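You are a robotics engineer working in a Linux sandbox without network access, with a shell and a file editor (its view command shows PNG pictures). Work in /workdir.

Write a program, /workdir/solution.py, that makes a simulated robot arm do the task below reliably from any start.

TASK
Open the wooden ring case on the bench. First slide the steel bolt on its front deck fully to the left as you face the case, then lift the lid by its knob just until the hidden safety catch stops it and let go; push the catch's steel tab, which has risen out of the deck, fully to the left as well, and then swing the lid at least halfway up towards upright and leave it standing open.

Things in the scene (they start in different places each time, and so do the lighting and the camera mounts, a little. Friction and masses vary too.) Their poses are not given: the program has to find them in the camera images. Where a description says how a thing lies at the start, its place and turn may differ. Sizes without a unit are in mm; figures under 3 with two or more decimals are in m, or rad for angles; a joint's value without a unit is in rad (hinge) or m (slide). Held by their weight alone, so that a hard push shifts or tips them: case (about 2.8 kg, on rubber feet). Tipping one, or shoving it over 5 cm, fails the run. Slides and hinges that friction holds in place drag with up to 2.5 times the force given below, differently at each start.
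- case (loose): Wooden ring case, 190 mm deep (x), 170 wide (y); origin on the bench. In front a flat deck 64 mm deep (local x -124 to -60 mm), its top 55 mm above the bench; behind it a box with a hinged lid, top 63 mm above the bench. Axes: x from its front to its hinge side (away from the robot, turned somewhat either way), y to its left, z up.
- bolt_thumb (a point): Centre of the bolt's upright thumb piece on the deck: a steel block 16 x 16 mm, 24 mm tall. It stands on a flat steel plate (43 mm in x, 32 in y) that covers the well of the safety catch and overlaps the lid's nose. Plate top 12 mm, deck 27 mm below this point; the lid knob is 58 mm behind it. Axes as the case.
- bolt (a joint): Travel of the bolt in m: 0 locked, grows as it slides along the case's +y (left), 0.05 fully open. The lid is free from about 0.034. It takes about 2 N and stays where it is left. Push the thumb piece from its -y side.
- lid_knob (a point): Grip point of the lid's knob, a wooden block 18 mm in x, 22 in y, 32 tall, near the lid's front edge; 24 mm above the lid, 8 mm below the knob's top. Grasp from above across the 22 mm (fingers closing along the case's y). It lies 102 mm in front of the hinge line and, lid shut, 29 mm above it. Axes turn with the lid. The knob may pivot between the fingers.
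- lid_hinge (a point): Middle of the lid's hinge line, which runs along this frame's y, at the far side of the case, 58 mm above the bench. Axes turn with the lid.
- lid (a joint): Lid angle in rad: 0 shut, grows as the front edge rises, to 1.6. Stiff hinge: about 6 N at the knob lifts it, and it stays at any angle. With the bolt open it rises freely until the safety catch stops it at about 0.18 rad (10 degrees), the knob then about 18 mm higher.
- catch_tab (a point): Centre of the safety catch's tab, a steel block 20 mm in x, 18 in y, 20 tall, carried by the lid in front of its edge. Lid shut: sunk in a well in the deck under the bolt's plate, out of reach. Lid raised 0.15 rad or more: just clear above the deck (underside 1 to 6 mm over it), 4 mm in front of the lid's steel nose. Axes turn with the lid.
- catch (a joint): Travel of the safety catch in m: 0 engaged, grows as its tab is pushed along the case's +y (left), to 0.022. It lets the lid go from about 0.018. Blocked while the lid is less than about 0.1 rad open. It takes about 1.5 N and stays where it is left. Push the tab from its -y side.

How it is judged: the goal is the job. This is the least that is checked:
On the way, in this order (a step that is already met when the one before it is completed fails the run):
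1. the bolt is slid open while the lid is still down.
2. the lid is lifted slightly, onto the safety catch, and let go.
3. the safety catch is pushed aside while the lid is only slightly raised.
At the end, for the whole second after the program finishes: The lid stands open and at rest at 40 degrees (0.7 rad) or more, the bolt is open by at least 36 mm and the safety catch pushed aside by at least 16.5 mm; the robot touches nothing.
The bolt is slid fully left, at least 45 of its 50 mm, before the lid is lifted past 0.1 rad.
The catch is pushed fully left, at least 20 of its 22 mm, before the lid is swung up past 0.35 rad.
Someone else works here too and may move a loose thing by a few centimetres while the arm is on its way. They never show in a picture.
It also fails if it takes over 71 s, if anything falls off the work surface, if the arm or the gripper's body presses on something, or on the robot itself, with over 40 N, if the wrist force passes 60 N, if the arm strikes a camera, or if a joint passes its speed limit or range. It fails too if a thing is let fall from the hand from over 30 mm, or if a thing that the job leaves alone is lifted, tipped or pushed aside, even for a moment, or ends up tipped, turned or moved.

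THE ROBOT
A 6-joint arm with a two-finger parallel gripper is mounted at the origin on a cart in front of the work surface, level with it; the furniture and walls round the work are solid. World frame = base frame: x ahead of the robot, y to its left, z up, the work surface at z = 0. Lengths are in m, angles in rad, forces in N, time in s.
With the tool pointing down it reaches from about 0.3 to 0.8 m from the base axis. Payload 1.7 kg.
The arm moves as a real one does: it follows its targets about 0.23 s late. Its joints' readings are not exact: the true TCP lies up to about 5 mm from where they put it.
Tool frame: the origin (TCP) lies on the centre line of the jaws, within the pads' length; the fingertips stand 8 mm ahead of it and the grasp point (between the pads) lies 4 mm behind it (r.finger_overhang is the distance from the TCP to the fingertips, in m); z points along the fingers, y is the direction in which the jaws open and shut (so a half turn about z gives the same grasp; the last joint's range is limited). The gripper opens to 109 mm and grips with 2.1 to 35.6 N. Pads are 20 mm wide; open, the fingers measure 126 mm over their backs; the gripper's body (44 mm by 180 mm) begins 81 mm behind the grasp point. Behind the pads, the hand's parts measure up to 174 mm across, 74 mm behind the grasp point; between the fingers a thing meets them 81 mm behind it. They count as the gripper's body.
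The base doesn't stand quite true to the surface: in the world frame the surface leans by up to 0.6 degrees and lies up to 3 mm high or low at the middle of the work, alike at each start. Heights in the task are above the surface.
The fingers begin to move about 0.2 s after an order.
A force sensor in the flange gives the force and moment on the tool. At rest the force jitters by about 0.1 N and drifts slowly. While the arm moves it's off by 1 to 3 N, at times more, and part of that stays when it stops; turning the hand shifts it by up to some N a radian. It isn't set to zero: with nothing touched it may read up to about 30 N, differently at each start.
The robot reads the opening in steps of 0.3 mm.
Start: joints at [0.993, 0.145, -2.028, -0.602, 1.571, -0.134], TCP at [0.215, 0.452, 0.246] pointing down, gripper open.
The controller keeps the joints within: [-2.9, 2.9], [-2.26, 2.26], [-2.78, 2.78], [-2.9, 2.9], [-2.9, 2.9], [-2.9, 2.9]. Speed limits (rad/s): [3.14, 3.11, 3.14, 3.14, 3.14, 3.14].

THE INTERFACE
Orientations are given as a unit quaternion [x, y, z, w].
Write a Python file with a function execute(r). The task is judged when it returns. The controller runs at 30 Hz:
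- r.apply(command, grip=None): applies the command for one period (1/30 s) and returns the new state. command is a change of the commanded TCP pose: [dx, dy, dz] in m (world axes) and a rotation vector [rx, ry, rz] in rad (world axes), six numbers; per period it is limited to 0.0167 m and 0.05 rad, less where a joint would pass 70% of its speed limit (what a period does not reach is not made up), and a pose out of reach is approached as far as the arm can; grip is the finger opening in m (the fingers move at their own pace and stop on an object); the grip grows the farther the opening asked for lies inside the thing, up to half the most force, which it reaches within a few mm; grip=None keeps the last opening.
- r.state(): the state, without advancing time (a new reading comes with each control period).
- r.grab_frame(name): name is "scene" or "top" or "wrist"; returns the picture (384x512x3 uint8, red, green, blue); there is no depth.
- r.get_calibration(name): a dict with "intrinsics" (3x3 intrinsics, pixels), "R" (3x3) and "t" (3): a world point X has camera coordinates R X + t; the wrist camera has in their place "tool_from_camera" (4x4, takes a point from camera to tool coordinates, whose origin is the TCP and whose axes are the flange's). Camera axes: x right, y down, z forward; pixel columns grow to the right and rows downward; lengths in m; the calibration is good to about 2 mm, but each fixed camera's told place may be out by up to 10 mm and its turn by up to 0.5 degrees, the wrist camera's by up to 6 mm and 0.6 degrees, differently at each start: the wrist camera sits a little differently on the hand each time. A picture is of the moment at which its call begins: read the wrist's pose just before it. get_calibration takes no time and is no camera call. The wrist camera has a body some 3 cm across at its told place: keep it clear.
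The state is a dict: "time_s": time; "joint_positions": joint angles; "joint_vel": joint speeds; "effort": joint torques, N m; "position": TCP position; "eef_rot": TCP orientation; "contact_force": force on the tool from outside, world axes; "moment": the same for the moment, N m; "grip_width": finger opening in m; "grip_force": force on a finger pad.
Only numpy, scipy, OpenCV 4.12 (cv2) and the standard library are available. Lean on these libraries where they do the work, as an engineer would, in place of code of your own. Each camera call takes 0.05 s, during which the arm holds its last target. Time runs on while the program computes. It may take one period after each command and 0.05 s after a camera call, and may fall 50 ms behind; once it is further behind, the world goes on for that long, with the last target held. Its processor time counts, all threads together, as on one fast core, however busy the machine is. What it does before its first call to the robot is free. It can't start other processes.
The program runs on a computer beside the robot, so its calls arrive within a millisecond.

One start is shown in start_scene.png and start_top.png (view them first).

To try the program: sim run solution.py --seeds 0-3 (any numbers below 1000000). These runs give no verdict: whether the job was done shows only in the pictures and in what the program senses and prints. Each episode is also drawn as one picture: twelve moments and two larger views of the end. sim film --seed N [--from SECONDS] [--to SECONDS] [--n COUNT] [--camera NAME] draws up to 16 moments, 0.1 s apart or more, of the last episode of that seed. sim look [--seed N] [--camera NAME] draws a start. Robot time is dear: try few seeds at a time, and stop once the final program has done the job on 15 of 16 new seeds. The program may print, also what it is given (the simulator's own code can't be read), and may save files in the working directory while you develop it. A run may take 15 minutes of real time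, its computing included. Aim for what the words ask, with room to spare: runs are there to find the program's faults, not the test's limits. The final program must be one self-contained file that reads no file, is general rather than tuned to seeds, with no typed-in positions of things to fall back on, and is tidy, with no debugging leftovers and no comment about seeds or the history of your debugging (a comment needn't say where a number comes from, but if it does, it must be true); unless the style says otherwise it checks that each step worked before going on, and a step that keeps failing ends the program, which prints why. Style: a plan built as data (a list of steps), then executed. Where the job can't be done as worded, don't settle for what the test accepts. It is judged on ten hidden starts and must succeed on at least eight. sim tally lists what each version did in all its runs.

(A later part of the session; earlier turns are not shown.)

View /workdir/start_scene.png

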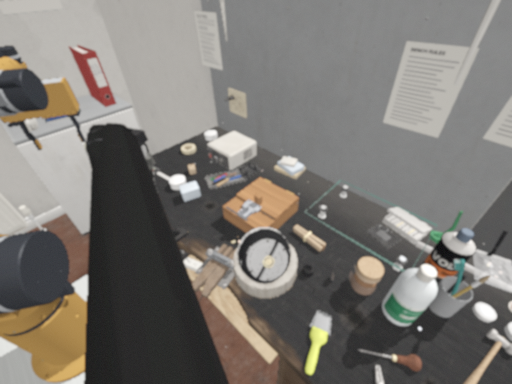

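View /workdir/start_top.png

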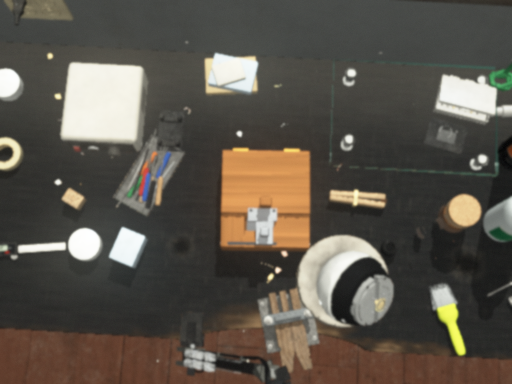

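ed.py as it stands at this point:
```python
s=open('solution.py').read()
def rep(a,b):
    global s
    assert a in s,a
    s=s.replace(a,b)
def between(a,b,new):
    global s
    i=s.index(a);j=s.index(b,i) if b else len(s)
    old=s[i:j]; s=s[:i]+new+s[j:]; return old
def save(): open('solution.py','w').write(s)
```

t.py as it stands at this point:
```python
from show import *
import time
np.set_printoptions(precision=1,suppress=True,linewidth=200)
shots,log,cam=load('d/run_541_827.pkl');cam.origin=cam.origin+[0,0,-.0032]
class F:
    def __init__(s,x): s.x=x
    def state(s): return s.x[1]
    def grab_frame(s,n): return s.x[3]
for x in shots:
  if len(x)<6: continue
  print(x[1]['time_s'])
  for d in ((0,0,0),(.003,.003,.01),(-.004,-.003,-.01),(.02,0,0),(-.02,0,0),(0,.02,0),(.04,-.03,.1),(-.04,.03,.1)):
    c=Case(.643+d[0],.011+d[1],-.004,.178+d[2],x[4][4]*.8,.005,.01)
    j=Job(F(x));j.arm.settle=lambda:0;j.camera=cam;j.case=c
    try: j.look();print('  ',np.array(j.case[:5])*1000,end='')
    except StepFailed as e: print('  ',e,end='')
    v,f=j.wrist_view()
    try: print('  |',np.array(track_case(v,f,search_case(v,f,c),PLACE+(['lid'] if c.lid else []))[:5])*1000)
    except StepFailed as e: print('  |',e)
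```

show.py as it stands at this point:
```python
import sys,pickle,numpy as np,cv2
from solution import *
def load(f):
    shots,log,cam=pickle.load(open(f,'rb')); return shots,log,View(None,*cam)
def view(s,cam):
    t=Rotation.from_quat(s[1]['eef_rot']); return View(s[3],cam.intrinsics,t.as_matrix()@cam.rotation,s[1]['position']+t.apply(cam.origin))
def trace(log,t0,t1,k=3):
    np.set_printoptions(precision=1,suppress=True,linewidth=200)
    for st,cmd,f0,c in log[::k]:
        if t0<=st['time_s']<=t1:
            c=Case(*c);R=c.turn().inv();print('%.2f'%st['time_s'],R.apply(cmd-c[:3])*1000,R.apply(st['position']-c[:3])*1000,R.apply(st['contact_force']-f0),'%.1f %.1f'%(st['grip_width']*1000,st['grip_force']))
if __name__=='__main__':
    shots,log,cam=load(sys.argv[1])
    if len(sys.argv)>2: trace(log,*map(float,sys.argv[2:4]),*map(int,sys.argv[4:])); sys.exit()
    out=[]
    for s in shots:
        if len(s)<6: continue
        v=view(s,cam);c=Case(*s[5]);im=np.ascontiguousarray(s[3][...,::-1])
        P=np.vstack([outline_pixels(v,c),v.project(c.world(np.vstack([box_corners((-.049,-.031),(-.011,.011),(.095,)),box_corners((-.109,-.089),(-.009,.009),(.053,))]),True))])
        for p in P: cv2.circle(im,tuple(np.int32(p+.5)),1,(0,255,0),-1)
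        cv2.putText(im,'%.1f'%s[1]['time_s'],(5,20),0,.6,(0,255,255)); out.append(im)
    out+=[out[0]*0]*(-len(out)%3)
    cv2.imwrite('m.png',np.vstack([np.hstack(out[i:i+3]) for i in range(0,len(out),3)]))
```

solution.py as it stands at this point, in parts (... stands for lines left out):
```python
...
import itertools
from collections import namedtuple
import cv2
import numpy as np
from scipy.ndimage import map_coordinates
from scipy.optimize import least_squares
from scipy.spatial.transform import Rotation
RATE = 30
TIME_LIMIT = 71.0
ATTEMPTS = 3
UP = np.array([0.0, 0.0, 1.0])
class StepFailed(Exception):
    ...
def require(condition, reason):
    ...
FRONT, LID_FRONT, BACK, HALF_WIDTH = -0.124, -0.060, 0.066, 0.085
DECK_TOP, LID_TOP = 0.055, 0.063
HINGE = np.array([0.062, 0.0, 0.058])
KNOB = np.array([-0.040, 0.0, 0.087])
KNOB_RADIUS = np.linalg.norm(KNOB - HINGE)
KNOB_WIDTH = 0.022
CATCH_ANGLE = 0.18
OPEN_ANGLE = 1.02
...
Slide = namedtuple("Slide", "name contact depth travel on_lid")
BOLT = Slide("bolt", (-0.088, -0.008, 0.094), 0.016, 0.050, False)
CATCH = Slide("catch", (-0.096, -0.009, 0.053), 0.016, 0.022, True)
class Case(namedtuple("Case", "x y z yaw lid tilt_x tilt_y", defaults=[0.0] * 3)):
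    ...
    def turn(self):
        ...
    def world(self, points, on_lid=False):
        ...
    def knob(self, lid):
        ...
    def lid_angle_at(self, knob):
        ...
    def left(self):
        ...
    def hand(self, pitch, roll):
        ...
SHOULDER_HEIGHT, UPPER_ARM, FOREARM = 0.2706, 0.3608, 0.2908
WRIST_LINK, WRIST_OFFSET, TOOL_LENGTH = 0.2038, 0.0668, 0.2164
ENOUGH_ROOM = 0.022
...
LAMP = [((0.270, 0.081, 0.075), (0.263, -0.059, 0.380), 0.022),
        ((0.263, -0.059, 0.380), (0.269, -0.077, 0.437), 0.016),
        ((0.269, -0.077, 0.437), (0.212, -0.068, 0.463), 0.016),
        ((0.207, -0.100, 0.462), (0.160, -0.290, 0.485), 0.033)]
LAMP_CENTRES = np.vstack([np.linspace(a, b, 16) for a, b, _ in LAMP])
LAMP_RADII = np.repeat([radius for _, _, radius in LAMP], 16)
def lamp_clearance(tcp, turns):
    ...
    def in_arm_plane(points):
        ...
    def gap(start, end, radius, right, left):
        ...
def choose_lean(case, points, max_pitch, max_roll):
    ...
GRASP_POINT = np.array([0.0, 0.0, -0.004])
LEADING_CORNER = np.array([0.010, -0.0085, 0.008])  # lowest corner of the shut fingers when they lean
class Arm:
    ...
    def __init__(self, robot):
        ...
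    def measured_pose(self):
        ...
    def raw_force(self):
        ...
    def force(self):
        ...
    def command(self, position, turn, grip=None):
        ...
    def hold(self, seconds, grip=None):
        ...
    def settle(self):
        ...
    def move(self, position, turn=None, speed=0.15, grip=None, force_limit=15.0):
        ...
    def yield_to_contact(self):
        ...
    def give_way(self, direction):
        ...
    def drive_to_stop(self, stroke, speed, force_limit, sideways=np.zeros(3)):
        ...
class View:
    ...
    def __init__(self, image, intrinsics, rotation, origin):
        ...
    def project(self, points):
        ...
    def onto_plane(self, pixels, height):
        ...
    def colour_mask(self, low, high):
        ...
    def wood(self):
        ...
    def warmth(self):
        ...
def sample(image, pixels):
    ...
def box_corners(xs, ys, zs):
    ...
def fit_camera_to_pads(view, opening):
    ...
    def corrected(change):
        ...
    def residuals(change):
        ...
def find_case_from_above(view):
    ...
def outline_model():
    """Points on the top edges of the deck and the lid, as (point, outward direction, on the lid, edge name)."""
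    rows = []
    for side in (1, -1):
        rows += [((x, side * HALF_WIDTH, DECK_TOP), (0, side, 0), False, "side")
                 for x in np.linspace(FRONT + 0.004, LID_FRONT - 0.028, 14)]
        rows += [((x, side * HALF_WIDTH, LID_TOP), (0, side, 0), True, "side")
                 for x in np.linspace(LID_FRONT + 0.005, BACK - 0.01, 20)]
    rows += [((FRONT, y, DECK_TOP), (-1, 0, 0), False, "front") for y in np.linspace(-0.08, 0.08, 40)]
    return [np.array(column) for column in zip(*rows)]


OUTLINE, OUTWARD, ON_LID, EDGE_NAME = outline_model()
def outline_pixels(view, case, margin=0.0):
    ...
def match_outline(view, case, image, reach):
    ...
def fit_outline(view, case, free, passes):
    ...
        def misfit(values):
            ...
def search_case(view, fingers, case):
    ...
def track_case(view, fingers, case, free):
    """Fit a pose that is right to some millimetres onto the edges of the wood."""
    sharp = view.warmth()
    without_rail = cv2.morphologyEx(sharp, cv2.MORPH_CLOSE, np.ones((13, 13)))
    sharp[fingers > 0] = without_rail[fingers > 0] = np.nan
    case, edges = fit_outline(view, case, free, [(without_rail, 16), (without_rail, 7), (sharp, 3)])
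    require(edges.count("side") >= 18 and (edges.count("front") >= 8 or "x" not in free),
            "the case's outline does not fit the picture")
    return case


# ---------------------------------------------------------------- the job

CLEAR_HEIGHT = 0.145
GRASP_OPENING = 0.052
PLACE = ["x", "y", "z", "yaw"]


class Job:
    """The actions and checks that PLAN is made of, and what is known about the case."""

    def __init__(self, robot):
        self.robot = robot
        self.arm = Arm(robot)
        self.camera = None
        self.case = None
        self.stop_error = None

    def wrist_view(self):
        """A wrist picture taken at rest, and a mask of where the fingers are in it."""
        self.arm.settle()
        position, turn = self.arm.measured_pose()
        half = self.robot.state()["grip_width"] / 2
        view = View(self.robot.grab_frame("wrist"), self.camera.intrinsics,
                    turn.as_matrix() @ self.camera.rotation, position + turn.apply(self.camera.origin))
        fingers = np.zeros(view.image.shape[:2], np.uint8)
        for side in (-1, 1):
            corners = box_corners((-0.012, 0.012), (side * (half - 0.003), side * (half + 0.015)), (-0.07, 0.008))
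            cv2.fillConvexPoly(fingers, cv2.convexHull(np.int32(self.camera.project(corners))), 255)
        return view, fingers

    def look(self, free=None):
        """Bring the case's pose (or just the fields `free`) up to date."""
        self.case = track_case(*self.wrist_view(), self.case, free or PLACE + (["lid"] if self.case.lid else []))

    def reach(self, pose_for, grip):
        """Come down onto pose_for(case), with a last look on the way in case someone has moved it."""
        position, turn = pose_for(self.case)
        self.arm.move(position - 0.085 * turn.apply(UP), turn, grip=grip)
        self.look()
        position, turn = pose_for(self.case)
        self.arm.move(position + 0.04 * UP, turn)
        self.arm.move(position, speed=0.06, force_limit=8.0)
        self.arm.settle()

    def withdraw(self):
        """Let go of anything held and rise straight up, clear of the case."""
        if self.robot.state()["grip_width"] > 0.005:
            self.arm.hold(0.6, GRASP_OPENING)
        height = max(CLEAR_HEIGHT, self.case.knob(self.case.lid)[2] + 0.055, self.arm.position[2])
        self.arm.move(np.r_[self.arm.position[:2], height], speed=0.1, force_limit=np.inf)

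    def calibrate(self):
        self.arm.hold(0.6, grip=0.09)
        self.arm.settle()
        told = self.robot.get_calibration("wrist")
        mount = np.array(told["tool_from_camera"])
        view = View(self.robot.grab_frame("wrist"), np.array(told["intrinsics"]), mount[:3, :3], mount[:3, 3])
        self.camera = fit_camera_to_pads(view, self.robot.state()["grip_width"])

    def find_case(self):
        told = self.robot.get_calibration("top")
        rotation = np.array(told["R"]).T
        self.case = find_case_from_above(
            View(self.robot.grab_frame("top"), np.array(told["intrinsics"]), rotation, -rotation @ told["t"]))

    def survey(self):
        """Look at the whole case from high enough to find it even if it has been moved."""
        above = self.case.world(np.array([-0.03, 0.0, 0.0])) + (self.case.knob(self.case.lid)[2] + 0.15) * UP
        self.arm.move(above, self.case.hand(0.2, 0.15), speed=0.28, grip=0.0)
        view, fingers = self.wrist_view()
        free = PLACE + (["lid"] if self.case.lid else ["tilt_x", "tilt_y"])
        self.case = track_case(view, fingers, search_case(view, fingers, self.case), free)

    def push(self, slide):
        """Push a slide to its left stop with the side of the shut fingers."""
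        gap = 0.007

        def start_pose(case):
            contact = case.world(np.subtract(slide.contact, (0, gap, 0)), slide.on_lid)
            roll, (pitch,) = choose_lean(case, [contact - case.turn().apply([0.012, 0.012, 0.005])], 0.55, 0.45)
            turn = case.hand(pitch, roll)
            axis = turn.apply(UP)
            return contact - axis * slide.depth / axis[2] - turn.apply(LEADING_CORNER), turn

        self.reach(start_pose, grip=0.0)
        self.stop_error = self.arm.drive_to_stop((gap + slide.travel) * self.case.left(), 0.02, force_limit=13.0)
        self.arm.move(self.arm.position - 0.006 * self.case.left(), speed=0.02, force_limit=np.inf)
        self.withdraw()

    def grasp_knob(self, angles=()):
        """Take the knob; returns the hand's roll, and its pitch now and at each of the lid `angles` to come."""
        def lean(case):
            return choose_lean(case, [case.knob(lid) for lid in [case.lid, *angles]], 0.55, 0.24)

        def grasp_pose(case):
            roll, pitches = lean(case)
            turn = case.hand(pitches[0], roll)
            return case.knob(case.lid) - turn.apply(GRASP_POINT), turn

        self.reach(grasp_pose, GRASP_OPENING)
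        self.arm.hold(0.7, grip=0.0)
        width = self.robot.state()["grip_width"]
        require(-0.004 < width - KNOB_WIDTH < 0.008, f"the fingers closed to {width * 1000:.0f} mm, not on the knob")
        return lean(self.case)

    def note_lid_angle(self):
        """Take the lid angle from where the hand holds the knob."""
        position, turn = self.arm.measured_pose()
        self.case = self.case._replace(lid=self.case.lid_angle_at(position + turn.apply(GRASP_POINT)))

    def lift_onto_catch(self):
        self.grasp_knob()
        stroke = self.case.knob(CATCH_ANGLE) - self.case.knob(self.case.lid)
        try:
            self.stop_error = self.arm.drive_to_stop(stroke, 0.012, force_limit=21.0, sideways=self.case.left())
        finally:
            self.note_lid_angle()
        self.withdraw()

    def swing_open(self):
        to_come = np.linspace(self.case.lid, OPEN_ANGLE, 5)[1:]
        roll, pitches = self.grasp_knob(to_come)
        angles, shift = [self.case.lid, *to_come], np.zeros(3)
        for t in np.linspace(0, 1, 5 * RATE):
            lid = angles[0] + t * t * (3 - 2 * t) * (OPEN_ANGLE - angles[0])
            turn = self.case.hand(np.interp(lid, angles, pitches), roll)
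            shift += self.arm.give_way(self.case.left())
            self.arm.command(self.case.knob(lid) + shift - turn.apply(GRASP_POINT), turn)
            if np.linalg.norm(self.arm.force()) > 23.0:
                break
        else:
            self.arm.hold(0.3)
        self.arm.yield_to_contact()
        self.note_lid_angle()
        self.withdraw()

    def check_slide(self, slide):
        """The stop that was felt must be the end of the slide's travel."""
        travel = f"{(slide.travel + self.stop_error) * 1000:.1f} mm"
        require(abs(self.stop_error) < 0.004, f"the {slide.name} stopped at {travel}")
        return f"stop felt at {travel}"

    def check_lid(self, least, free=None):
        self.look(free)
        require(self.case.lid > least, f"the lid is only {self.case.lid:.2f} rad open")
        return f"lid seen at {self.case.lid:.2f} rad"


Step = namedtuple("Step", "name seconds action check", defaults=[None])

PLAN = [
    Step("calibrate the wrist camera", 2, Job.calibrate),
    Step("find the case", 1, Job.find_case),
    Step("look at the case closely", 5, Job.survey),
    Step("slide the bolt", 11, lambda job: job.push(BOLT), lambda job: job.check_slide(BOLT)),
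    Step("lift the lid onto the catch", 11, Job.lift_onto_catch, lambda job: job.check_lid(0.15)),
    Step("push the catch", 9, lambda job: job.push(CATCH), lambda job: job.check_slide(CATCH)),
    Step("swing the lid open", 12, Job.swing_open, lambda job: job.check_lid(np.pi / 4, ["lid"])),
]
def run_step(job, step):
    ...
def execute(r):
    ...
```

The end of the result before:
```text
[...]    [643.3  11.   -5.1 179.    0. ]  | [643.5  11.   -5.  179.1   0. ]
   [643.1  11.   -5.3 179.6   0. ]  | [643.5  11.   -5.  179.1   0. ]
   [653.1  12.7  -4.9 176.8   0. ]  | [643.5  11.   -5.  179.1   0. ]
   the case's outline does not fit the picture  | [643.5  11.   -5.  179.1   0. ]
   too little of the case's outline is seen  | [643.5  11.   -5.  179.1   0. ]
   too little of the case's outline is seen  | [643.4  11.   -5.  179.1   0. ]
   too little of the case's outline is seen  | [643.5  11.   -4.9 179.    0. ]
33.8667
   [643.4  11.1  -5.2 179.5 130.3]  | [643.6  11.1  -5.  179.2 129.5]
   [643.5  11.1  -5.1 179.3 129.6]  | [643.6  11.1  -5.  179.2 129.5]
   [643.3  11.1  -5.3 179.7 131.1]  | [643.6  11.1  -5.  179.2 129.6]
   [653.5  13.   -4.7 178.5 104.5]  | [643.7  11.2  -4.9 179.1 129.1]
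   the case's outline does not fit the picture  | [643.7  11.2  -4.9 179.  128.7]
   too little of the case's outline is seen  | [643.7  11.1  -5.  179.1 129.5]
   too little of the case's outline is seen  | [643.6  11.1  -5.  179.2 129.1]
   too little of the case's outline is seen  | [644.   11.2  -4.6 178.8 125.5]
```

```bash
cd /workdir; python3 - <<'E'
from ed import *
rep('''    rows += [((FRONT, y, DECK_TOP), (-1, 0, 0), False, "front") for y in np.linspace(-0.08, 0.08, 40)]''',
'''    rows += [((FRONT, y, DECK_TOP), (-1, 0, 0), False, "front" if y < -0.025 else "beside the bolt's rail")
             for y in np.linspace(-0.08, 0.08, 40)]''')
rep('edges.count("front") >= 8','edges.count("front") >= 4')
between("    def look(","    def withdraw",'''    def look(self, also=()):
        """Bring the case's place, its lid angle once lifted, and the fields `also` up to date."""
        view, fingers = self.wrist_view()
        free = ["x", "y", "z", "yaw", *also] + (["lid"] if self.case.lid else [])
        self.case = track_case(view, fingers, search_case(view, fingers, self.case), free)

    def reach(self, pose_for, grip):
        """Come down onto pose_for(case), with a last look on the way in case someone has moved it."""
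        for _ in range(ATTEMPTS):
            position, turn = pose_for(self.case)
            self.arm.move(position - 0.085 * turn.apply(UP), turn, grip=grip)
            self.look()
            seen, turn = pose_for(self.case)
            if np.linalg.norm(seen - position) < 0.008:
                self.arm.move(seen + 0.04 * UP, turn)
                self.arm.move(seen, speed=0.06, force_limit=8.0)
                self.arm.settle()
                return
        raise StepFailed("the case does not stay in one place")

''')
between('''        view, fingers = self.wrist_view()
        free = PLACE''',"    def push",'''        self.look(also=() if self.case.lid else ("tilt_x", "tilt_y"))

''')
rep('''PLACE = ["x", "y", "z", "yaw"]\n''','')
between("    def check_lid","Step = ",'''    def check_on_catch(self):
        self.look()
        require(self.case.lid > 0.15, f"the lid is only {self.case.lid:.2f} rad open")
        return f"lid seen at {self.case.lid:.2f} rad"

    def check_open(self):
        self.case = track_case(*self.wrist_view(), self.case, ["lid"])
        require(self.case.lid > np.pi / 4, f"the lid is only {self.case.lid:.2f} rad open")
        return f"lid seen at {self.case.lid:.2f} rad"


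''')
rep("lambda job: job.check_lid(0.15)","Job.check_on_catch");rep('''lambda job: job.check_lid(np.pi / 4, ["lid"])''',"Job.check_open")
save()
t=open('devtail.py').read()
t=t[:t.index('def look(')]+'''_track=track_case; JOB=[]
def init(j,r): r.job=j; JOB.append(j); _init(j,r)
def track_case(v,f,c,free):
    j=JOB[0]; o=c
    try:
        o=_track(v,f,c,free); return o
    finally:
        j.robot.shots[-1]+=[tuple(j.case),tuple(o)]; print('   look %.1f'%j.robot.state()['time_s'],np.round(np.array(o)*1000,1), 'was lid %.3f'%j.case.lid)
_drive=Arm.drive_to_stop
def drive(a,*x,**k):
    z=a.turn.apply(UP); z=JOB[0].case.turn().inv().apply(z); t=a.robot.state()['time_s']
    e=_drive(a,*x,**k); print('   drive %.1f-%.1f pitch %.2f roll %.2f err %.1f'%(t,a.robot.state()['time_s'],np.arcsin(-z[0]),np.arctan2(-z[1],-z[2]),e*1000),a.force().round(1)); return e
Arm.drive_to_stop=drive
Job.__init__=init
def execute(r):
    np.set_printoptions(suppress=True,linewidth=200)
    p=Proxy(r)
    try: _execute(p)
    finally:
        j=p.job; c=next(l[3] for l in p.log if l[3]); n='d/run_%.0f_%.0f.pkl'%(c[0]*1000,c[3]*1000)
        cl=[(lamp_clearance(np.array(l[0]['position']),Rotation.from_quat(l[0]['eef_rot']))[0],l[0]['time_s']) for l in p.log]
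        print(n,'top',np.round(np.array(c[:4])*1000),'min clearance %.4f at %.1f'%min(cl))
        pickle.dump((p.shots,p.log,(j.camera.intrinsics,j.camera.rotation,j.camera.origin)),open(n,'wb'))
'''
open('devtail.py','w').write(t)
E
cat > t.py <<'E'
# offline: lamp clearance along the planned moves for the known spread of starts
from solution import *
P=np.load('d/poses.npy');P[:,0]-=.01
def seg(a,b):
    rv=(b[1]*a[1].inv()).as_rotvec()
    return min(lamp_clearance(a[0]+u*(b[0]-a[0]),Rotation.from_rotvec(u*rv)*a[1])[0] for u in np.linspace(0,1,15))
for i,p in enumerate(P):
    c=Case(p[0],p[1],-.004,p[2]);W=[(np.array([.215,.452,.246]),Rotation.from_quat([.8454,.5341,0,0])),(c.world(np.array([-.03,0,.237])),c.hand(.2,.15))];ls=[]
    def add(p,t): W.extend([(p-.085*t.apply(UP),t),(p+.04*UP,t),(p,t)])
    def up(c): W.append((np.r_[W[-1][0][:2],max(.145,c.knob(c.lid)[2]+.055)],W[-1][1]))
    def push(c,s):
        ct=c.world(np.subtract(s.contact,(0,.007,0)),s.on_lid);ro,(pi,)=choose_lean(c,[ct-c.turn().apply([.012,.012,.005])],.55,.45);t=c.hand(pi,ro);ax=t.apply(UP);ls.append((pi,ro))
        add(ct-ax*s.depth/ax[2]-t.apply(LEADING_CORNER),t);W.append((W[-1][0]+c.left()*(.007+s.travel),t));up(c)
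    def knob(c,an):
        ro,pi=choose_lean(c,[c.knob(l) for l in [c.lid,*an]],.55,.24);ls.append((*pi,ro))
        add(c.knob(c.lid)-c.hand(pi[0],ro).apply(GRASP_POINT),c.hand(pi[0],ro))
        for l,q in zip(an,pi[1:]): W.append((c.knob(l)-c.hand(q,ro).apply(GRASP_POINT),c.hand(q,ro)))
    push(c,BOLT);knob(c,[]);c=c._replace(lid=.18);up(c);push(c,CATCH);knob(c,np.linspace(.18,1.02,5)[1:]);up(c._replace(lid=1))
    g=[seg(a,b) for a,b in zip(W,W[1:])]
    print(i,p.round(3),'min %.0f at %d'%(min(g)*1000,np.argmin(g)),[np.round(l,2).tolist() for l in ls])
E
python3 t.py; cat solution.py devtail.py > dev.py; sim run dev.py --seeds 4
```

```text
0 [ 0.613  0.012 -0.094] min 21 at 8 [[0.55, 0.15], [0.4, 0.0], [0.55, 0.22], [0.35, 0.3, 0.3, 0.3, 0.3, 0.0]]
1 [ 0.652 -0.043  0.145] min 19 at 12 [[0.55, 0.45], [0.35, 0.24], [0.55, 0.45], [0.3, 0.3, 0.3, 0.3, 0.3, 0.24]]
2 [ 0.582 -0.023 -0.124] min 20 at 17 [[0.55, 0.45], [0.55, 0.16], [0.55, 0.45], [0.5, 0.4, 0.35, 0.3, 0.3, 0.0]]
3 [ 0.65  -0.043 -0.053] min 19 at 8 [[0.5, 0.38], [0.3, 0.24], [0.55, 0.45], [0.3, 0.3, 0.25, 0.2, 0.1, 0.24]]
4 [0.645 0.009 0.173] min 21 at 8 [[0.55, 0.08], [0.3, 0.0], [0.55, 0.15], [0.3, 0.3, 0.3, 0.3, 0.3, 0.0]]
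5 [ 0.638 -0.04  -0.076] min 20 at 17 [[0.55, 0.38], [0.35, 0.24], [0.55, 0.45], [0.3, 0.3, 0.3, 0.2, 0.15, 0.2]]
6 [ 0.578  0.017 -0.018] min 22 at 17 [[0.55, 0.22], [0.5, 0.0], [0.5, 0.3], [0.4, 0.35, 0.3, 0.3, 0.3, 0.0]]
7 [ 0.576 -0.009 -0.273] min 18 at 16 [[0.5, 0.38], [0.55, 0.12], [0.35, 0.45], [0.55, 0.45, 0.35, 0.3, 0.3, 0.0]]
8 [ 0.645 -0.031  0.041] min 21 at 17 [[0.55, 0.3], [0.35, 0.2], [0.5, 0.45], [0.3, 0.3, 0.3, 0.25, 0.2, 0.16]]
9 [ 0.652 -0.004  0.109] min 21 at 8 [[0.55, 0.15], [0.35, 0.04], [0.55, 0.22], [0.3, 0.3, 0.25, 0.2, 0.15, 0.0]]
10 [ 0.628 -0.024 -0.09 ] min 21 at 8 [[0.55, 0.3], [0.4, 0.16], [0.55, 0.38], [0.35, 0.3, 0.3, 0.25, 0.2, 0.12]]
11 [ 0.618  0.003 -0.243] min 22 at 17 [[0.55, 0.15], [0.4, 0.08], [0.55, 0.22], [0.4, 0.3, 0.3, 0.3, 0.2, 0.0]]
12 [ 0.605  0.02  -0.153] min 22 at 8 [[0.55, 0.15], [0.4, 0.0], [0.45, 0.22], [0.35, 0.3, 0.3, 0.3, 0.3, 0.0]]
13 [ 0.653  0.004 -0.091] min 22 at 21 [[0.5, 0.08], [0.3, 0.04], [0.55, 0.15], [0.3, 0.3, 0.25, 0.2, 0.1, 0.0]]
14 [0.591 0.011 0.288] min 21 at 8 [[0.55, 0.3], [0.4, 0.0], [0.55, 0.38], [0.35, 0.3, 0.3, 0.3, 0.3, 0.0]]
15 [ 0.579 -0.026 -0.353] min 21 at 16 [[0.45, 0.45], [0.5, 0.24], [0.55, 0.45], [0.5, 0.4, 0.3, 0.3, 0.3, 0.12]]
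16 [ 0.636 -0.021 -0.026] min 21 at 17 [[0.55, 0.3], [0.35, 0.16], [0.5, 0.38], [0.35, 0.3, 0.3, 0.25, 0.15, 0.08]]
17 [ 0.628 -0.031 -0.032] min 20 at 17 [[0.55, 0.38], [0.4, 0.2], [0.55, 0.45], [0.35, 0.3, 0.3, 0.25, 0.2, 0.12]]
18 [ 0.554  0.025 -0.246] min 21 at 17 [[0.4, 0.3], [0.55, 0.04], [0.45, 0.3], [0.5, 0.45, 0.35, 0.3, 0.3, 0.0]]
19 [ 0.595  0.021 -0.222] min 22 at 8 [[0.55, 0.15], [0.45, 0.0], [0.5, 0.22], [0.4, 0.3, 0.3, 0.3, 0.3, 0.0]]
20 [ 0.596 -0.002 -0.028] min 21 at 8 [[0.55, 0.3], [0.5, 0.0], [0.5, 0.38], [0.45, 0.35, 0.3, 0.3, 0.3, 0.0]]
21 [ 0.59   0.    -0.152] min 21 at 18 [[0.55, 0.3], [0.5, 0.04], [0.4, 0.38], [0.45, 0.35, 0.3, 0.3, 0.3, 0.0]]
22 [ 0.641 -0.051  0.193] min 10 at 12 [[0.5, 0.0], [0.45, 0.24], [0.55, 0.0], [0.4, 0.3, 0.3, 0.3, 0.3, 0.24]]
23 [ 0.639  0.001 -0.207] min 21 at 8 [[0.5, 0.15], [0.3, 0.08], [0.5, 0.22], [0.3, 0.3, 0.3, 0.25, 0.15, 0.04]]
24 [ 0.625 -0.006 -0.007] min 21 at 8 [[0.55, 0.22], [0.4, 0.04], [0.55, 0.3], [0.35, 0.3, 0.3, 0.3, 0.2, 0.0]]
25 [ 0.65  -0.002 -0.247] min 21 at 8 [[0.5, 0.15], [0.3, 0.08], [0.45, 0.22], [0.3, 0.3, 0.25, 0.2, 0.1, 0.08]]
26 [ 0.638 -0.037 -0.175] min 21 at 8 [[0.5, 0.38], [0.35, 0.24], [0.55, 0.38], [0.3, 0.3, 0.25, 0.2, 0.1, 0.2]]
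27 [ 0.594 -0.031 -0.186] min 21 at 17 [[0.5, 0.45], [0.45, 0.24], [0.55, 0.45], [0.45, 0.35, 0.3, 0.3, 0.3, 0.12]]
28 [ 0.641 -0.027 -0.236] min 21 at 8 [[0.5, 0.3], [0.3, 0.2], [0.45, 0.38], [0.3, 0.3, 0.25, 0.2, 0.1, 0.16]]
29 [ 0.614 -0.033  0.352] min 3 at 13 [[0.55, 0.0], [0.5, 0.08], [0.55, 0.0], [0.45, 0.35, 0.3, 0.3, 0.3, 0.04]]
30 [ 0.632 -0.002  0.111] min 21 at 8 [[0.55, 0.15], [0.4, 0.0], [0.55, 0.3], [0.35, 0.3, 0.3, 0.3, 0.3, 0.0]]
31 [0.589 0.005 0.125] min 21 at 8 [[0.55, 0.3], [0.45, 0.0], [0.5, 0.38], [0.4, 0.35, 0.3, 0.3, 0.3, 0.0]]
32 [ 0.657 -0.027  0.219] min 21 at 17 [[0.55, 0.38], [0.35, 0.16], [0.55, 0.45], [0.3, 0.3, 0.3, 0.3, 0.3, 0.12]]
33 [ 0.638  0.019 -0.08 ] min 22 at 21 [[0.55, 0.0], [0.3, 0.0], [0.55, 0.08], [0.3, 0.3, 0.3, 0.3, 0.3, 0.0]]
34 [0.584 0.031 0.056] min 22 at 8 [[0.55, 0.15], [0.35, 0.0], [0.5, 0.22], [0.3, 0.3, 0.3, 0.3, 0.3, 0.0]]
35 [ 0.625  0.021 -0.047] min 24 at 8 [[0.55, 0.08], [0.35, 0.0], [0.55, 0.15], [0.3, 0.3, 0.3, 0.3, 0.3, 0.0]]
36 [ 0.625 -0.003  0.064] min 20 at 8 [[0.55, 0.22], [0.4, 0.0], [0.55, 0.3], [0.35, 0.3, 0.3, 0.3, 0.25, 0.0]]
37 [0.561 0.048 0.124] min 23 at 8 [[0.5, 0.15], [0.3, 0.0], [0.55, 0.15], [0.3, 0.3, 0.3, 0.3, 0.3, 0.0]]
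38 [ 0.585 -0.001 -0.087] min 20 at 6 [[0.55, 0.3], [0.55, 0.0], [0.5, 0.38], [0.45, 0.4, 0.3, 0.3, 0.3, 0.0]]
39 [0.57  0.036 0.012] min 24 at 3 [[0.55, 0.15], [0.4, 0.0], [0.5, 0.22], [0.35, 0.3, 0.3, 0.3, 0.3, 0.0]]
seed 4: ran (40.48 s, 0.2 s of it while the program computed)
  peaks (forces smoothed over 0.04 s; joint_speed as a share of its limit): {'wrist_N': 21.79, 'joint_speed': 0.27}
  printed:
    done: calibrate the wrist camera
    done: find the case
       look 4.6 [644.   11.2  -5.5 176.8   0.   10.   23.7] was lid 0.000
    done: look at the case closely
       look 6.0 [643.9  11.1  -6.1 178.2   0.   10.   23.7] was lid 0.000
       drive 7.8-11.5 pitch 0.55 roll 0.07 err 0.4 [ 3.6 -8.2  0.4]
    done: slide the bolt (stop felt at 50.4 mm)
       look 14.2 [643.5  11.5  -5.4 178.2   0.   10.   23.7] was lid 0.000
       drive 16.7-18.9 pitch 0.30 roll -0.00 err 1.5 [  1.2  -2.4 -22.3]
       look 20.9 [643.5  12.1  -5.5 178.9 176.3  10.   23.7] was lid 0.217
    done: lift the lid onto the catch (lid seen at 0.18 rad)
       look 22.1 [643.5  11.6  -6.  178.7 171.1  10.   23.7] was lid 0.176
       drive 23.9-26.1 pitch 0.55 roll 0.15 err -0.3 [ 4.1 -6.4 -2. ]
    done: push the catch (stop felt at 21.7 mm)
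       look 29.2 [643.2  12.1  -5.2 178.7 172.2  10.   23.7] was lid 0.171
       look 39.0 [643.2  12.1  -5.2 178.7 871.6  10.   23.7] was lid 0.996
    done: swing the lid open (lid seen at 0.87 rad)
    d/run_638_174.pkl top [638.  11.   0. 174.] min clearance 0.0219 at 16.4
seed 4 drawn, picture: /workdir/pics/film_6_4.png
1 run
```

View /workdir/pics/film_6_4.png

```bash
cd /workdir; f=d/run_638_174.pkl; python3 show.py $f;python3 show.py $f 16.5 19.6;echo; python3 show.py $f 24 26.8 4;echo; python3 show.py $f 31.3 38 5
```

View /workdir/m.png

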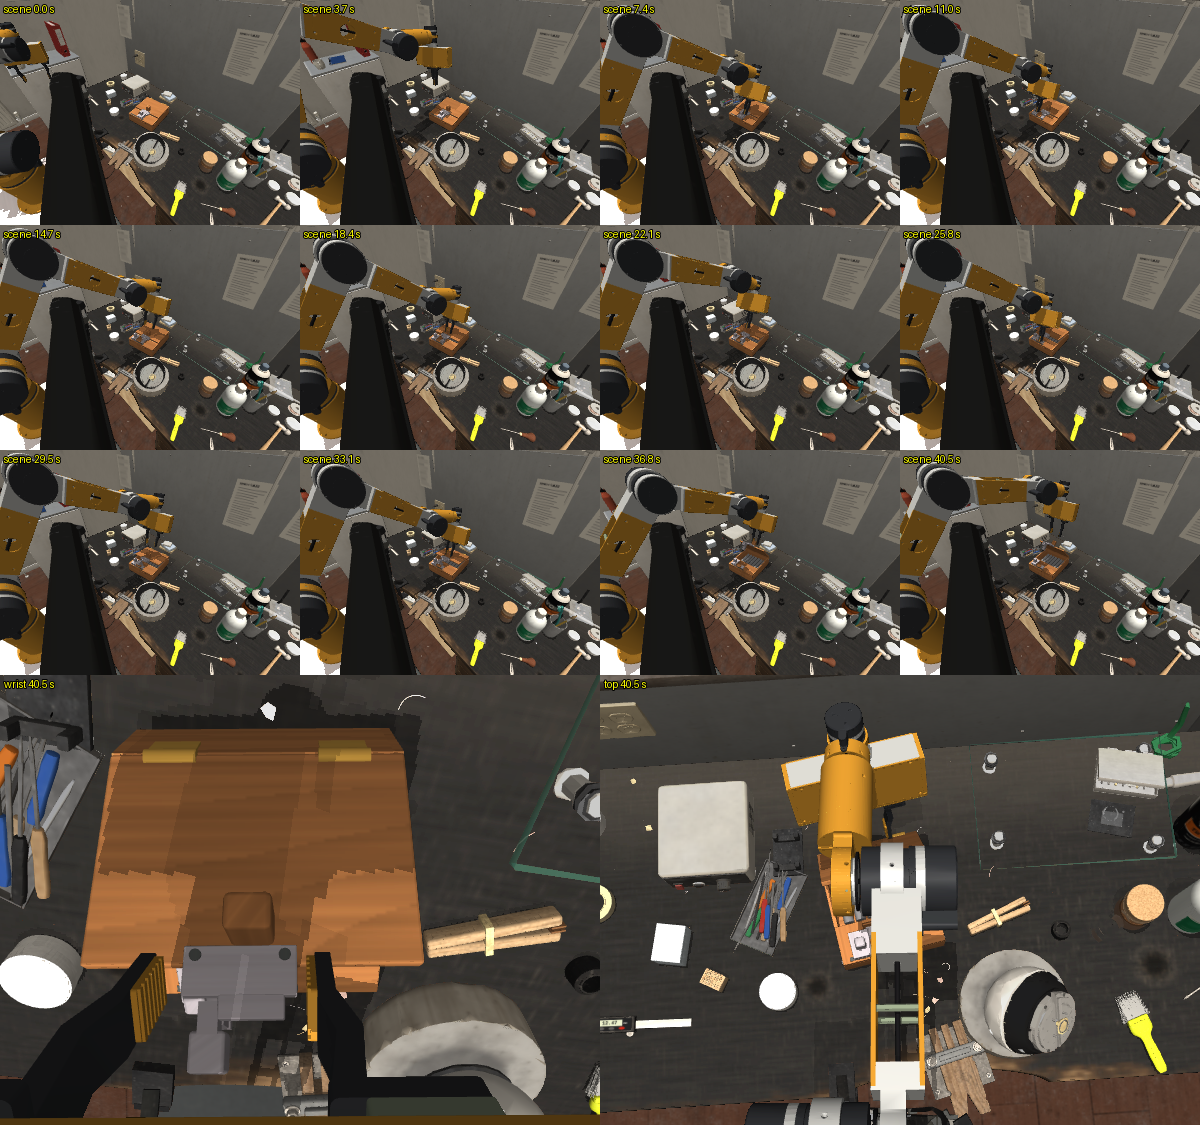

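```text
16.58 [-38.6  -1.1  84.4] [-38.7  -0.8  84. ] [-0.5  4.5  2.1] 22.0 17.8
16.68 [-38.6  -1.1  84.4] [-38.7  -0.8  84. ] [-0.4  4.9  2.5] 22.0 17.8
16.78 [-38.2  -1.   85.5] [-38.7  -0.8  84. ] [-0.5  4.7  2.4] 22.0 17.8
16.88 [-37.7  -1.   86.6] [-38.7  -0.8  84. ] [-0.8  4.9  2.4] 22.0 17.8
16.98 [-37.3  -0.9  87.7] [-38.7  -0.8  84. ] [-0.6  4.6  2.5] 22.0 17.8
17.08 [-36.8  -0.8  88.8] [-38.8  -0.8  84. ] [1.5 4.5 0.2] 22.0 17.8
17.18 [-36.4  -0.8  89.9] [-38.7  -0.8  84.3] [ 4.5  3.6 -7.8] 22.0 17.8
17.28 [-35.9  -0.8  91.1] [-38.6  -0.8  84.7] [ 5.6  3.7 -8.7] 22.0 17.8
17.38 [-35.4  -0.7  92.2] [-38.6  -0.8  85.1] [ 6.3  4.3 -9.8] 22.0 17.8
17.48 [-35.   -0.7  93.3] [-38.5  -0.9  85.4] [  7.2   4.3 -11.1] 22.0 17.8
17.58 [-34.5  -0.6  94.4] [-38.4  -0.9  85.8] [  6.8   5.4 -11.2] 22.0 17.8
17.68 [-34.1  -0.5  95.5] [-38.3  -0.9  86.2] [  6.6   5.6 -10.9] 22.0 17.8
17.78 [-33.6  -0.4  96.6] [-38.2  -0.9  86.7] [  5.9   5.9 -11.2] 22.0 17.8
17.88 [-33.2  -0.3  97.7] [-38.   -0.9  87.7] [  4.5   7.  -10.7] 22.0 17.8
17.98 [-32.7  -0.2  98.8] [-37.7  -0.9  88.7] [  4.2   7.2 -10.8] 22.0 17.8
18.08 [-32.2  -0.   99.9] [-37.4  -0.9  89.7] [  3.2   5.  -10.4] 22.0 17.8
18.18 [-31.8   0.  101. ] [-37.1  -0.9  90.7] [  2.1   4.3 -10.1] 22.0 17.8
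18.28 [-31.3   0.1 102.1] [-36.8  -0.9  91.7] [  1.9   4.3 -11.2] 22.0 17.8
18.38 [-30.9   0.1 103.3] [-36.4  -0.9  92.9] [  1.3   3.4 -10.8] 22.0 17.8
18.48 [-30.4   0.2 104.4] [-35.2  -0.8  95.7] [-2.3  2.8 -9.4] 22.0 17.8
18.58 [-30.1   0.2 105.1] [-33.4  -0.8  99.3] [-3.9  1.1 -8.9] 22.0 17.8
18.68 [-29.9   0.2 105.7] [-31.9  -0.8 102.2] [-4.5  0.4 -8.6] 22.0 17.8
18.78 [-29.7   0.2 106.2] [-31.5  -0.8 103.1] [  0.5  -2.5 -17.9] 22.0 17.8
18.88 [-29.4   0.1 106.8] [-31.5  -0.6 103.2] [  1.   -2.5 -21.1] 22.0 17.8
18.98 [-31.5  -0.6 103.2] [-31.6  -0.2 103.3] [  0.3  -2.3 -22.7] 22.0 17.8
19.08 [-31.5  -0.6 103.2] [-31.6  -0.1 103.3] [  0.1  -2.7 -22.2] 22.0 17.8
19.18 [-31.5  -0.6 103.2] [-30.1  -0.4 104.7] [ 0.5  0.9 -0. ] 23.7 0.0
19.28 [-31.5  -0.6 103.2] [-27.5  -1.  108.3] [ 0.  -0.1 -1. ] 36.3 0.0
19.38 [-31.5  -0.6 103.2] [-27.8  -0.9 108.3] [ 0.3 -0.4 -0.7] 49.2 0.0
19.48 [-31.5  -0.6 103.2] [-29.1  -0.6 107.1] [ 0.4  0.1 -0.5] 51.6 0.0
19.58 [-31.5  -0.6 103.4] [-29.6  -0.4 106.6] [ 0.6  0.5 -0.6] 51.9 0.0

24.12 [-106.8  -22.2   79. ] [-106.9  -25.6   78.9] [ 0.  -0.3 -0.1] 0.6 0.0
24.25 [-106.8  -19.6   79. ] [-107.3  -25.5   78.6] [ 0.3 -0.4 -0.1] 0.6 0.0
24.38 [-106.8  -16.9   79. ] [-107.4  -23.2   78.1] [ 0.   0.5 -0.5] 0.6 0.0
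24.52 [-106.8  -14.2   79. ] [-107.1  -19.6   77.7] [ 0.5 -0.8 -1.3] 0.6 0.6
24.65 [-106.8  -11.6   79. ] [-107.   -16.7   77.3] [-0.2 -1.6  1.1] 0.6 0.9
24.78 [-106.8   -8.9   79. ] [-106.9  -13.6   76.9] [-0.5 -2.3  0.5] 0.6 0.9
24.92 [-106.8   -6.2   79. ] [-106.7  -10.7   77.4] [-0.7 -2.  -2.7] 0.6 0.7
25.05 [-106.8   -3.6   79. ] [-106.4   -8.    78.1] [ 0.8 -2.1 -2.5] 0.6 0.7
25.18 [-106.8   -0.9   79. ] [-106.5   -5.3   78.5] [ 1.5 -1.7 -2.4] 0.6 0.7
25.32 [-106.8    0.8   79. ] [-106.6   -2.6   78.6] [ 0.5 -2.5 -2.6] 0.6 0.7
25.45 [-106.8    1.6   79. ] [-106.6   -0.3   78.7] [ 1.  -2.  -2.1] 0.6 0.7
25.58 [-106.8    2.4   79. ] [-106.7    1.    78.7] [ 1.8 -1.8 -1.7] 0.6 0.7
25.72 [-106.8    3.2   79. ] [-106.7    1.8   78.7] [ 2.4 -1.8 -1.7] 0.6 0.7
25.85 [-106.8    4.    79. ] [-106.8    2.7   78.7] [ 2.6 -2.1 -0.8] 0.6 0.7
25.98 [-106.8    4.8   79. ] [-106.7    3.    78.8] [ 2.7 -4.6 -1.3] 0.6 2.2
26.12 [-106.7    3.1   78.8] [-106.7    3.3   78.8] [ 2.9 -7.  -2. ] 0.6 3.4
26.25 [-106.7    1.8   78.8] [-106.7    3.3   78.8] [ 3.3 -7.4 -2.3] 0.6 3.6
26.38 [-106.7   -0.9   78.8] [-106.7    3.3   78.8] [ 3.2 -7.5 -2.4] 0.6 3.6
26.52 [-106.7   -2.7   78.8] [-106.8    3.    78.8] [ 3.  -4.3 -2.3] 0.6 1.9
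26.65 [-106.7   -2.9   80.4] [-107.1    1.8   78.7] [ 0.8  0.1 -0.7] 0.6 0.0
26.78 [-106.7   -2.9   86.8] [-107.5   -0.4   78.8] [ 1.1  0.1 -0.8] 0.6 0.0

31.43 [-31.6  -1.1 101.5] [-31.6  -0.9 101.1] [-0.9  2.8  1.7] 22.0 17.8
31.60 [-31.6  -1.1 101.5] [-31.6  -0.9 101.1] [-0.5  2.9  1.7] 22.0 17.8
31.77 [-32.2  -1.  101.1] [-31.6  -0.9 101.1] [-0.7  2.9  1.9] 22.0 17.8
31.93 [-31.9  -1.  101.7] [-31.7  -0.9 101. ] [0.7 2.9 2.7] 22.0 17.8
32.10 [-31.3  -1.  102.7] [-31.7  -1.  101. ] [1.2 3.7 2.4] 22.0 17.8
32.27 [-30.5  -0.9 104.2] [-31.7  -1.  101. ] [1.4 4.2 2.2] 22.0 17.8
32.43 [-29.5  -0.8 106. ] [-31.7  -0.9 101.1] [ 6.7  2.4 -7.2] 22.0 17.8
32.60 [-28.1  -0.8 108.3] [-31.7  -1.  101.8] [  6.6   1.6 -10.6] 22.0 17.8
32.77 [-26.6  -0.8 110.7] [-31.6  -1.1 102.7] [  6.    2.1 -11.7] 22.0 17.8
32.93 [-24.7  -0.8 113.5] [-31.   -1.2 104.3] [  2.3   4.2 -10.9] 22.0 17.8
33.10 [-22.6  -0.6 116.4] [-30.   -1.2 106.2] [-0.8  6.  -9.5] 22.0 17.8
33.27 [-20.3  -0.5 119.4] [-28.5  -1.2 108.8] [-2.9  5.3 -8.7] 22.0 17.8
33.43 [-17.7  -0.3 122.5] [-26.4  -1.2 111.9] [-3.5  5.8 -8.1] 22.0 17.8
33.60 [-14.8  -0.2 125.6] [-23.9  -1.2 115.2] [-6.4  5.  -6.5] 22.0 17.8
33.77 [-11.7  -0.1 128.7] [-21.4  -1.2 118.2] [-7.2  5.5 -4.2] 22.0 17.8
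33.93 [ -8.5   0.1 131.8] [-18.4  -1.2 121.4] [-8.2  5.6 -4.1] 22.0 17.8
34.10 [ -5.1   0.2 134.7] [-15.1  -1.3 124.5] [-8.4  5.5 -4.5] 22.0 17.8
34.27 [ -1.5   0.4 137.5] [-11.6  -1.3 127.6] [-8.8  5.5 -2.8] 22.0 17.8
34.43 [  2.1   0.5 140.1] [ -8.   -1.2 130.6] [-10.    5.2  -3.1] 22.0 17.8
34.60 [  5.8   0.6 142.5] [ -4.2  -1.2 133.4] [-8.9  4.5 -1.8] 22.0 17.8
34.77 [  9.5   0.8 144.7] [ -0.4  -1.2 136. ] [-9.6  4.8 -2.4] 22.0 17.8
34.93 [ 13.2   0.9 146.7] [  3.5  -1.2 138.4] [-9.2  4.3 -1.2] 22.0 17.8
35.10 [ 16.8   1.  148.5] [  7.3  -1.2 140.6] [-8.8  4.5 -0.5] 22.0 17.8
35.27 [ 20.2   1.1 150.1] [ 11.1  -1.2 142.6] [-9.   4.2 -0.9] 22.0 17.8
35.43 [ 23.4   1.2 151.4] [ 14.6  -1.2 144.3] [-9.3  3.8 -1. ] 22.0 17.8
35.60 [ 26.3   1.3 152.5] [ 18.   -1.2 145.8] [-8.9  3.9 -0.6] 22.0 17.8
35.77 [ 29.    1.4 153.4] [ 21.2  -1.2 147.1] [-8.9  4.7  0.5] 22.0 17.8
35.93 [ 31.3   1.5 154.1] [ 24.   -1.2 148.1] [-8.7  3.6 -0.1] 21.7 17.8
36.10 [ 33.1   1.6 154.7] [ 26.5  -1.1 149. ] [-8.3  4.7  0.2] 21.7 17.8
36.27 [ 34.6   1.7 155.1] [ 28.6  -1.1 149.7] [-8.3  4.   0.6] 21.7 17.8
36.43 [ 35.5   1.7 155.3] [ 30.2  -1.1 150.2] [-8.1  3.2  0.4] 21.7 17.8
36.60 [ 35.9   1.8 155.4] [ 31.3  -1.1 150.5] [-8.1  3.1  0.6] 21.7 17.8
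36.77 [ 35.9   1.8 155.4] [ 31.9  -1.1 150.7] [-8.   2.8  0.4] 21.7 17.8
36.93 [ 35.9   1.8 155.4] [ 32.1  -1.1 150.7] [-7.9  2.9 -0. ] 21.7 17.8
37.10 [ 32.1  -1.1 150.7] [ 32.   -1.1 150.7] [-4.   2.2  4. ] 21.7 17.8
37.27 [ 32.1  -1.1 150.7] [ 31.9  -1.2 148.9] [-0.9  0.2  1.2] 27.2 0.0
37.43 [ 32.1  -1.1 150.7] [ 31.1  -1.3 147.1] [-0.1  0.3 -0.1] 49.2 0.0
37.60 [ 32.1  -1.1 150.7] [ 31.5  -1.2 148. ] [-0.1  0.5 -0.5] 51.9 0.0
37.77 [ 32.1  -1.1 156. ] [ 31.9  -1.2 149.7] [ 0.7 -0.4 -0.4] 51.9 0.0
37.93 [ 32.1  -1.1 169. ] [ 31.7  -1.1 152.6] [-0.4 -0.9 -1. ] 51.9 0.0
```

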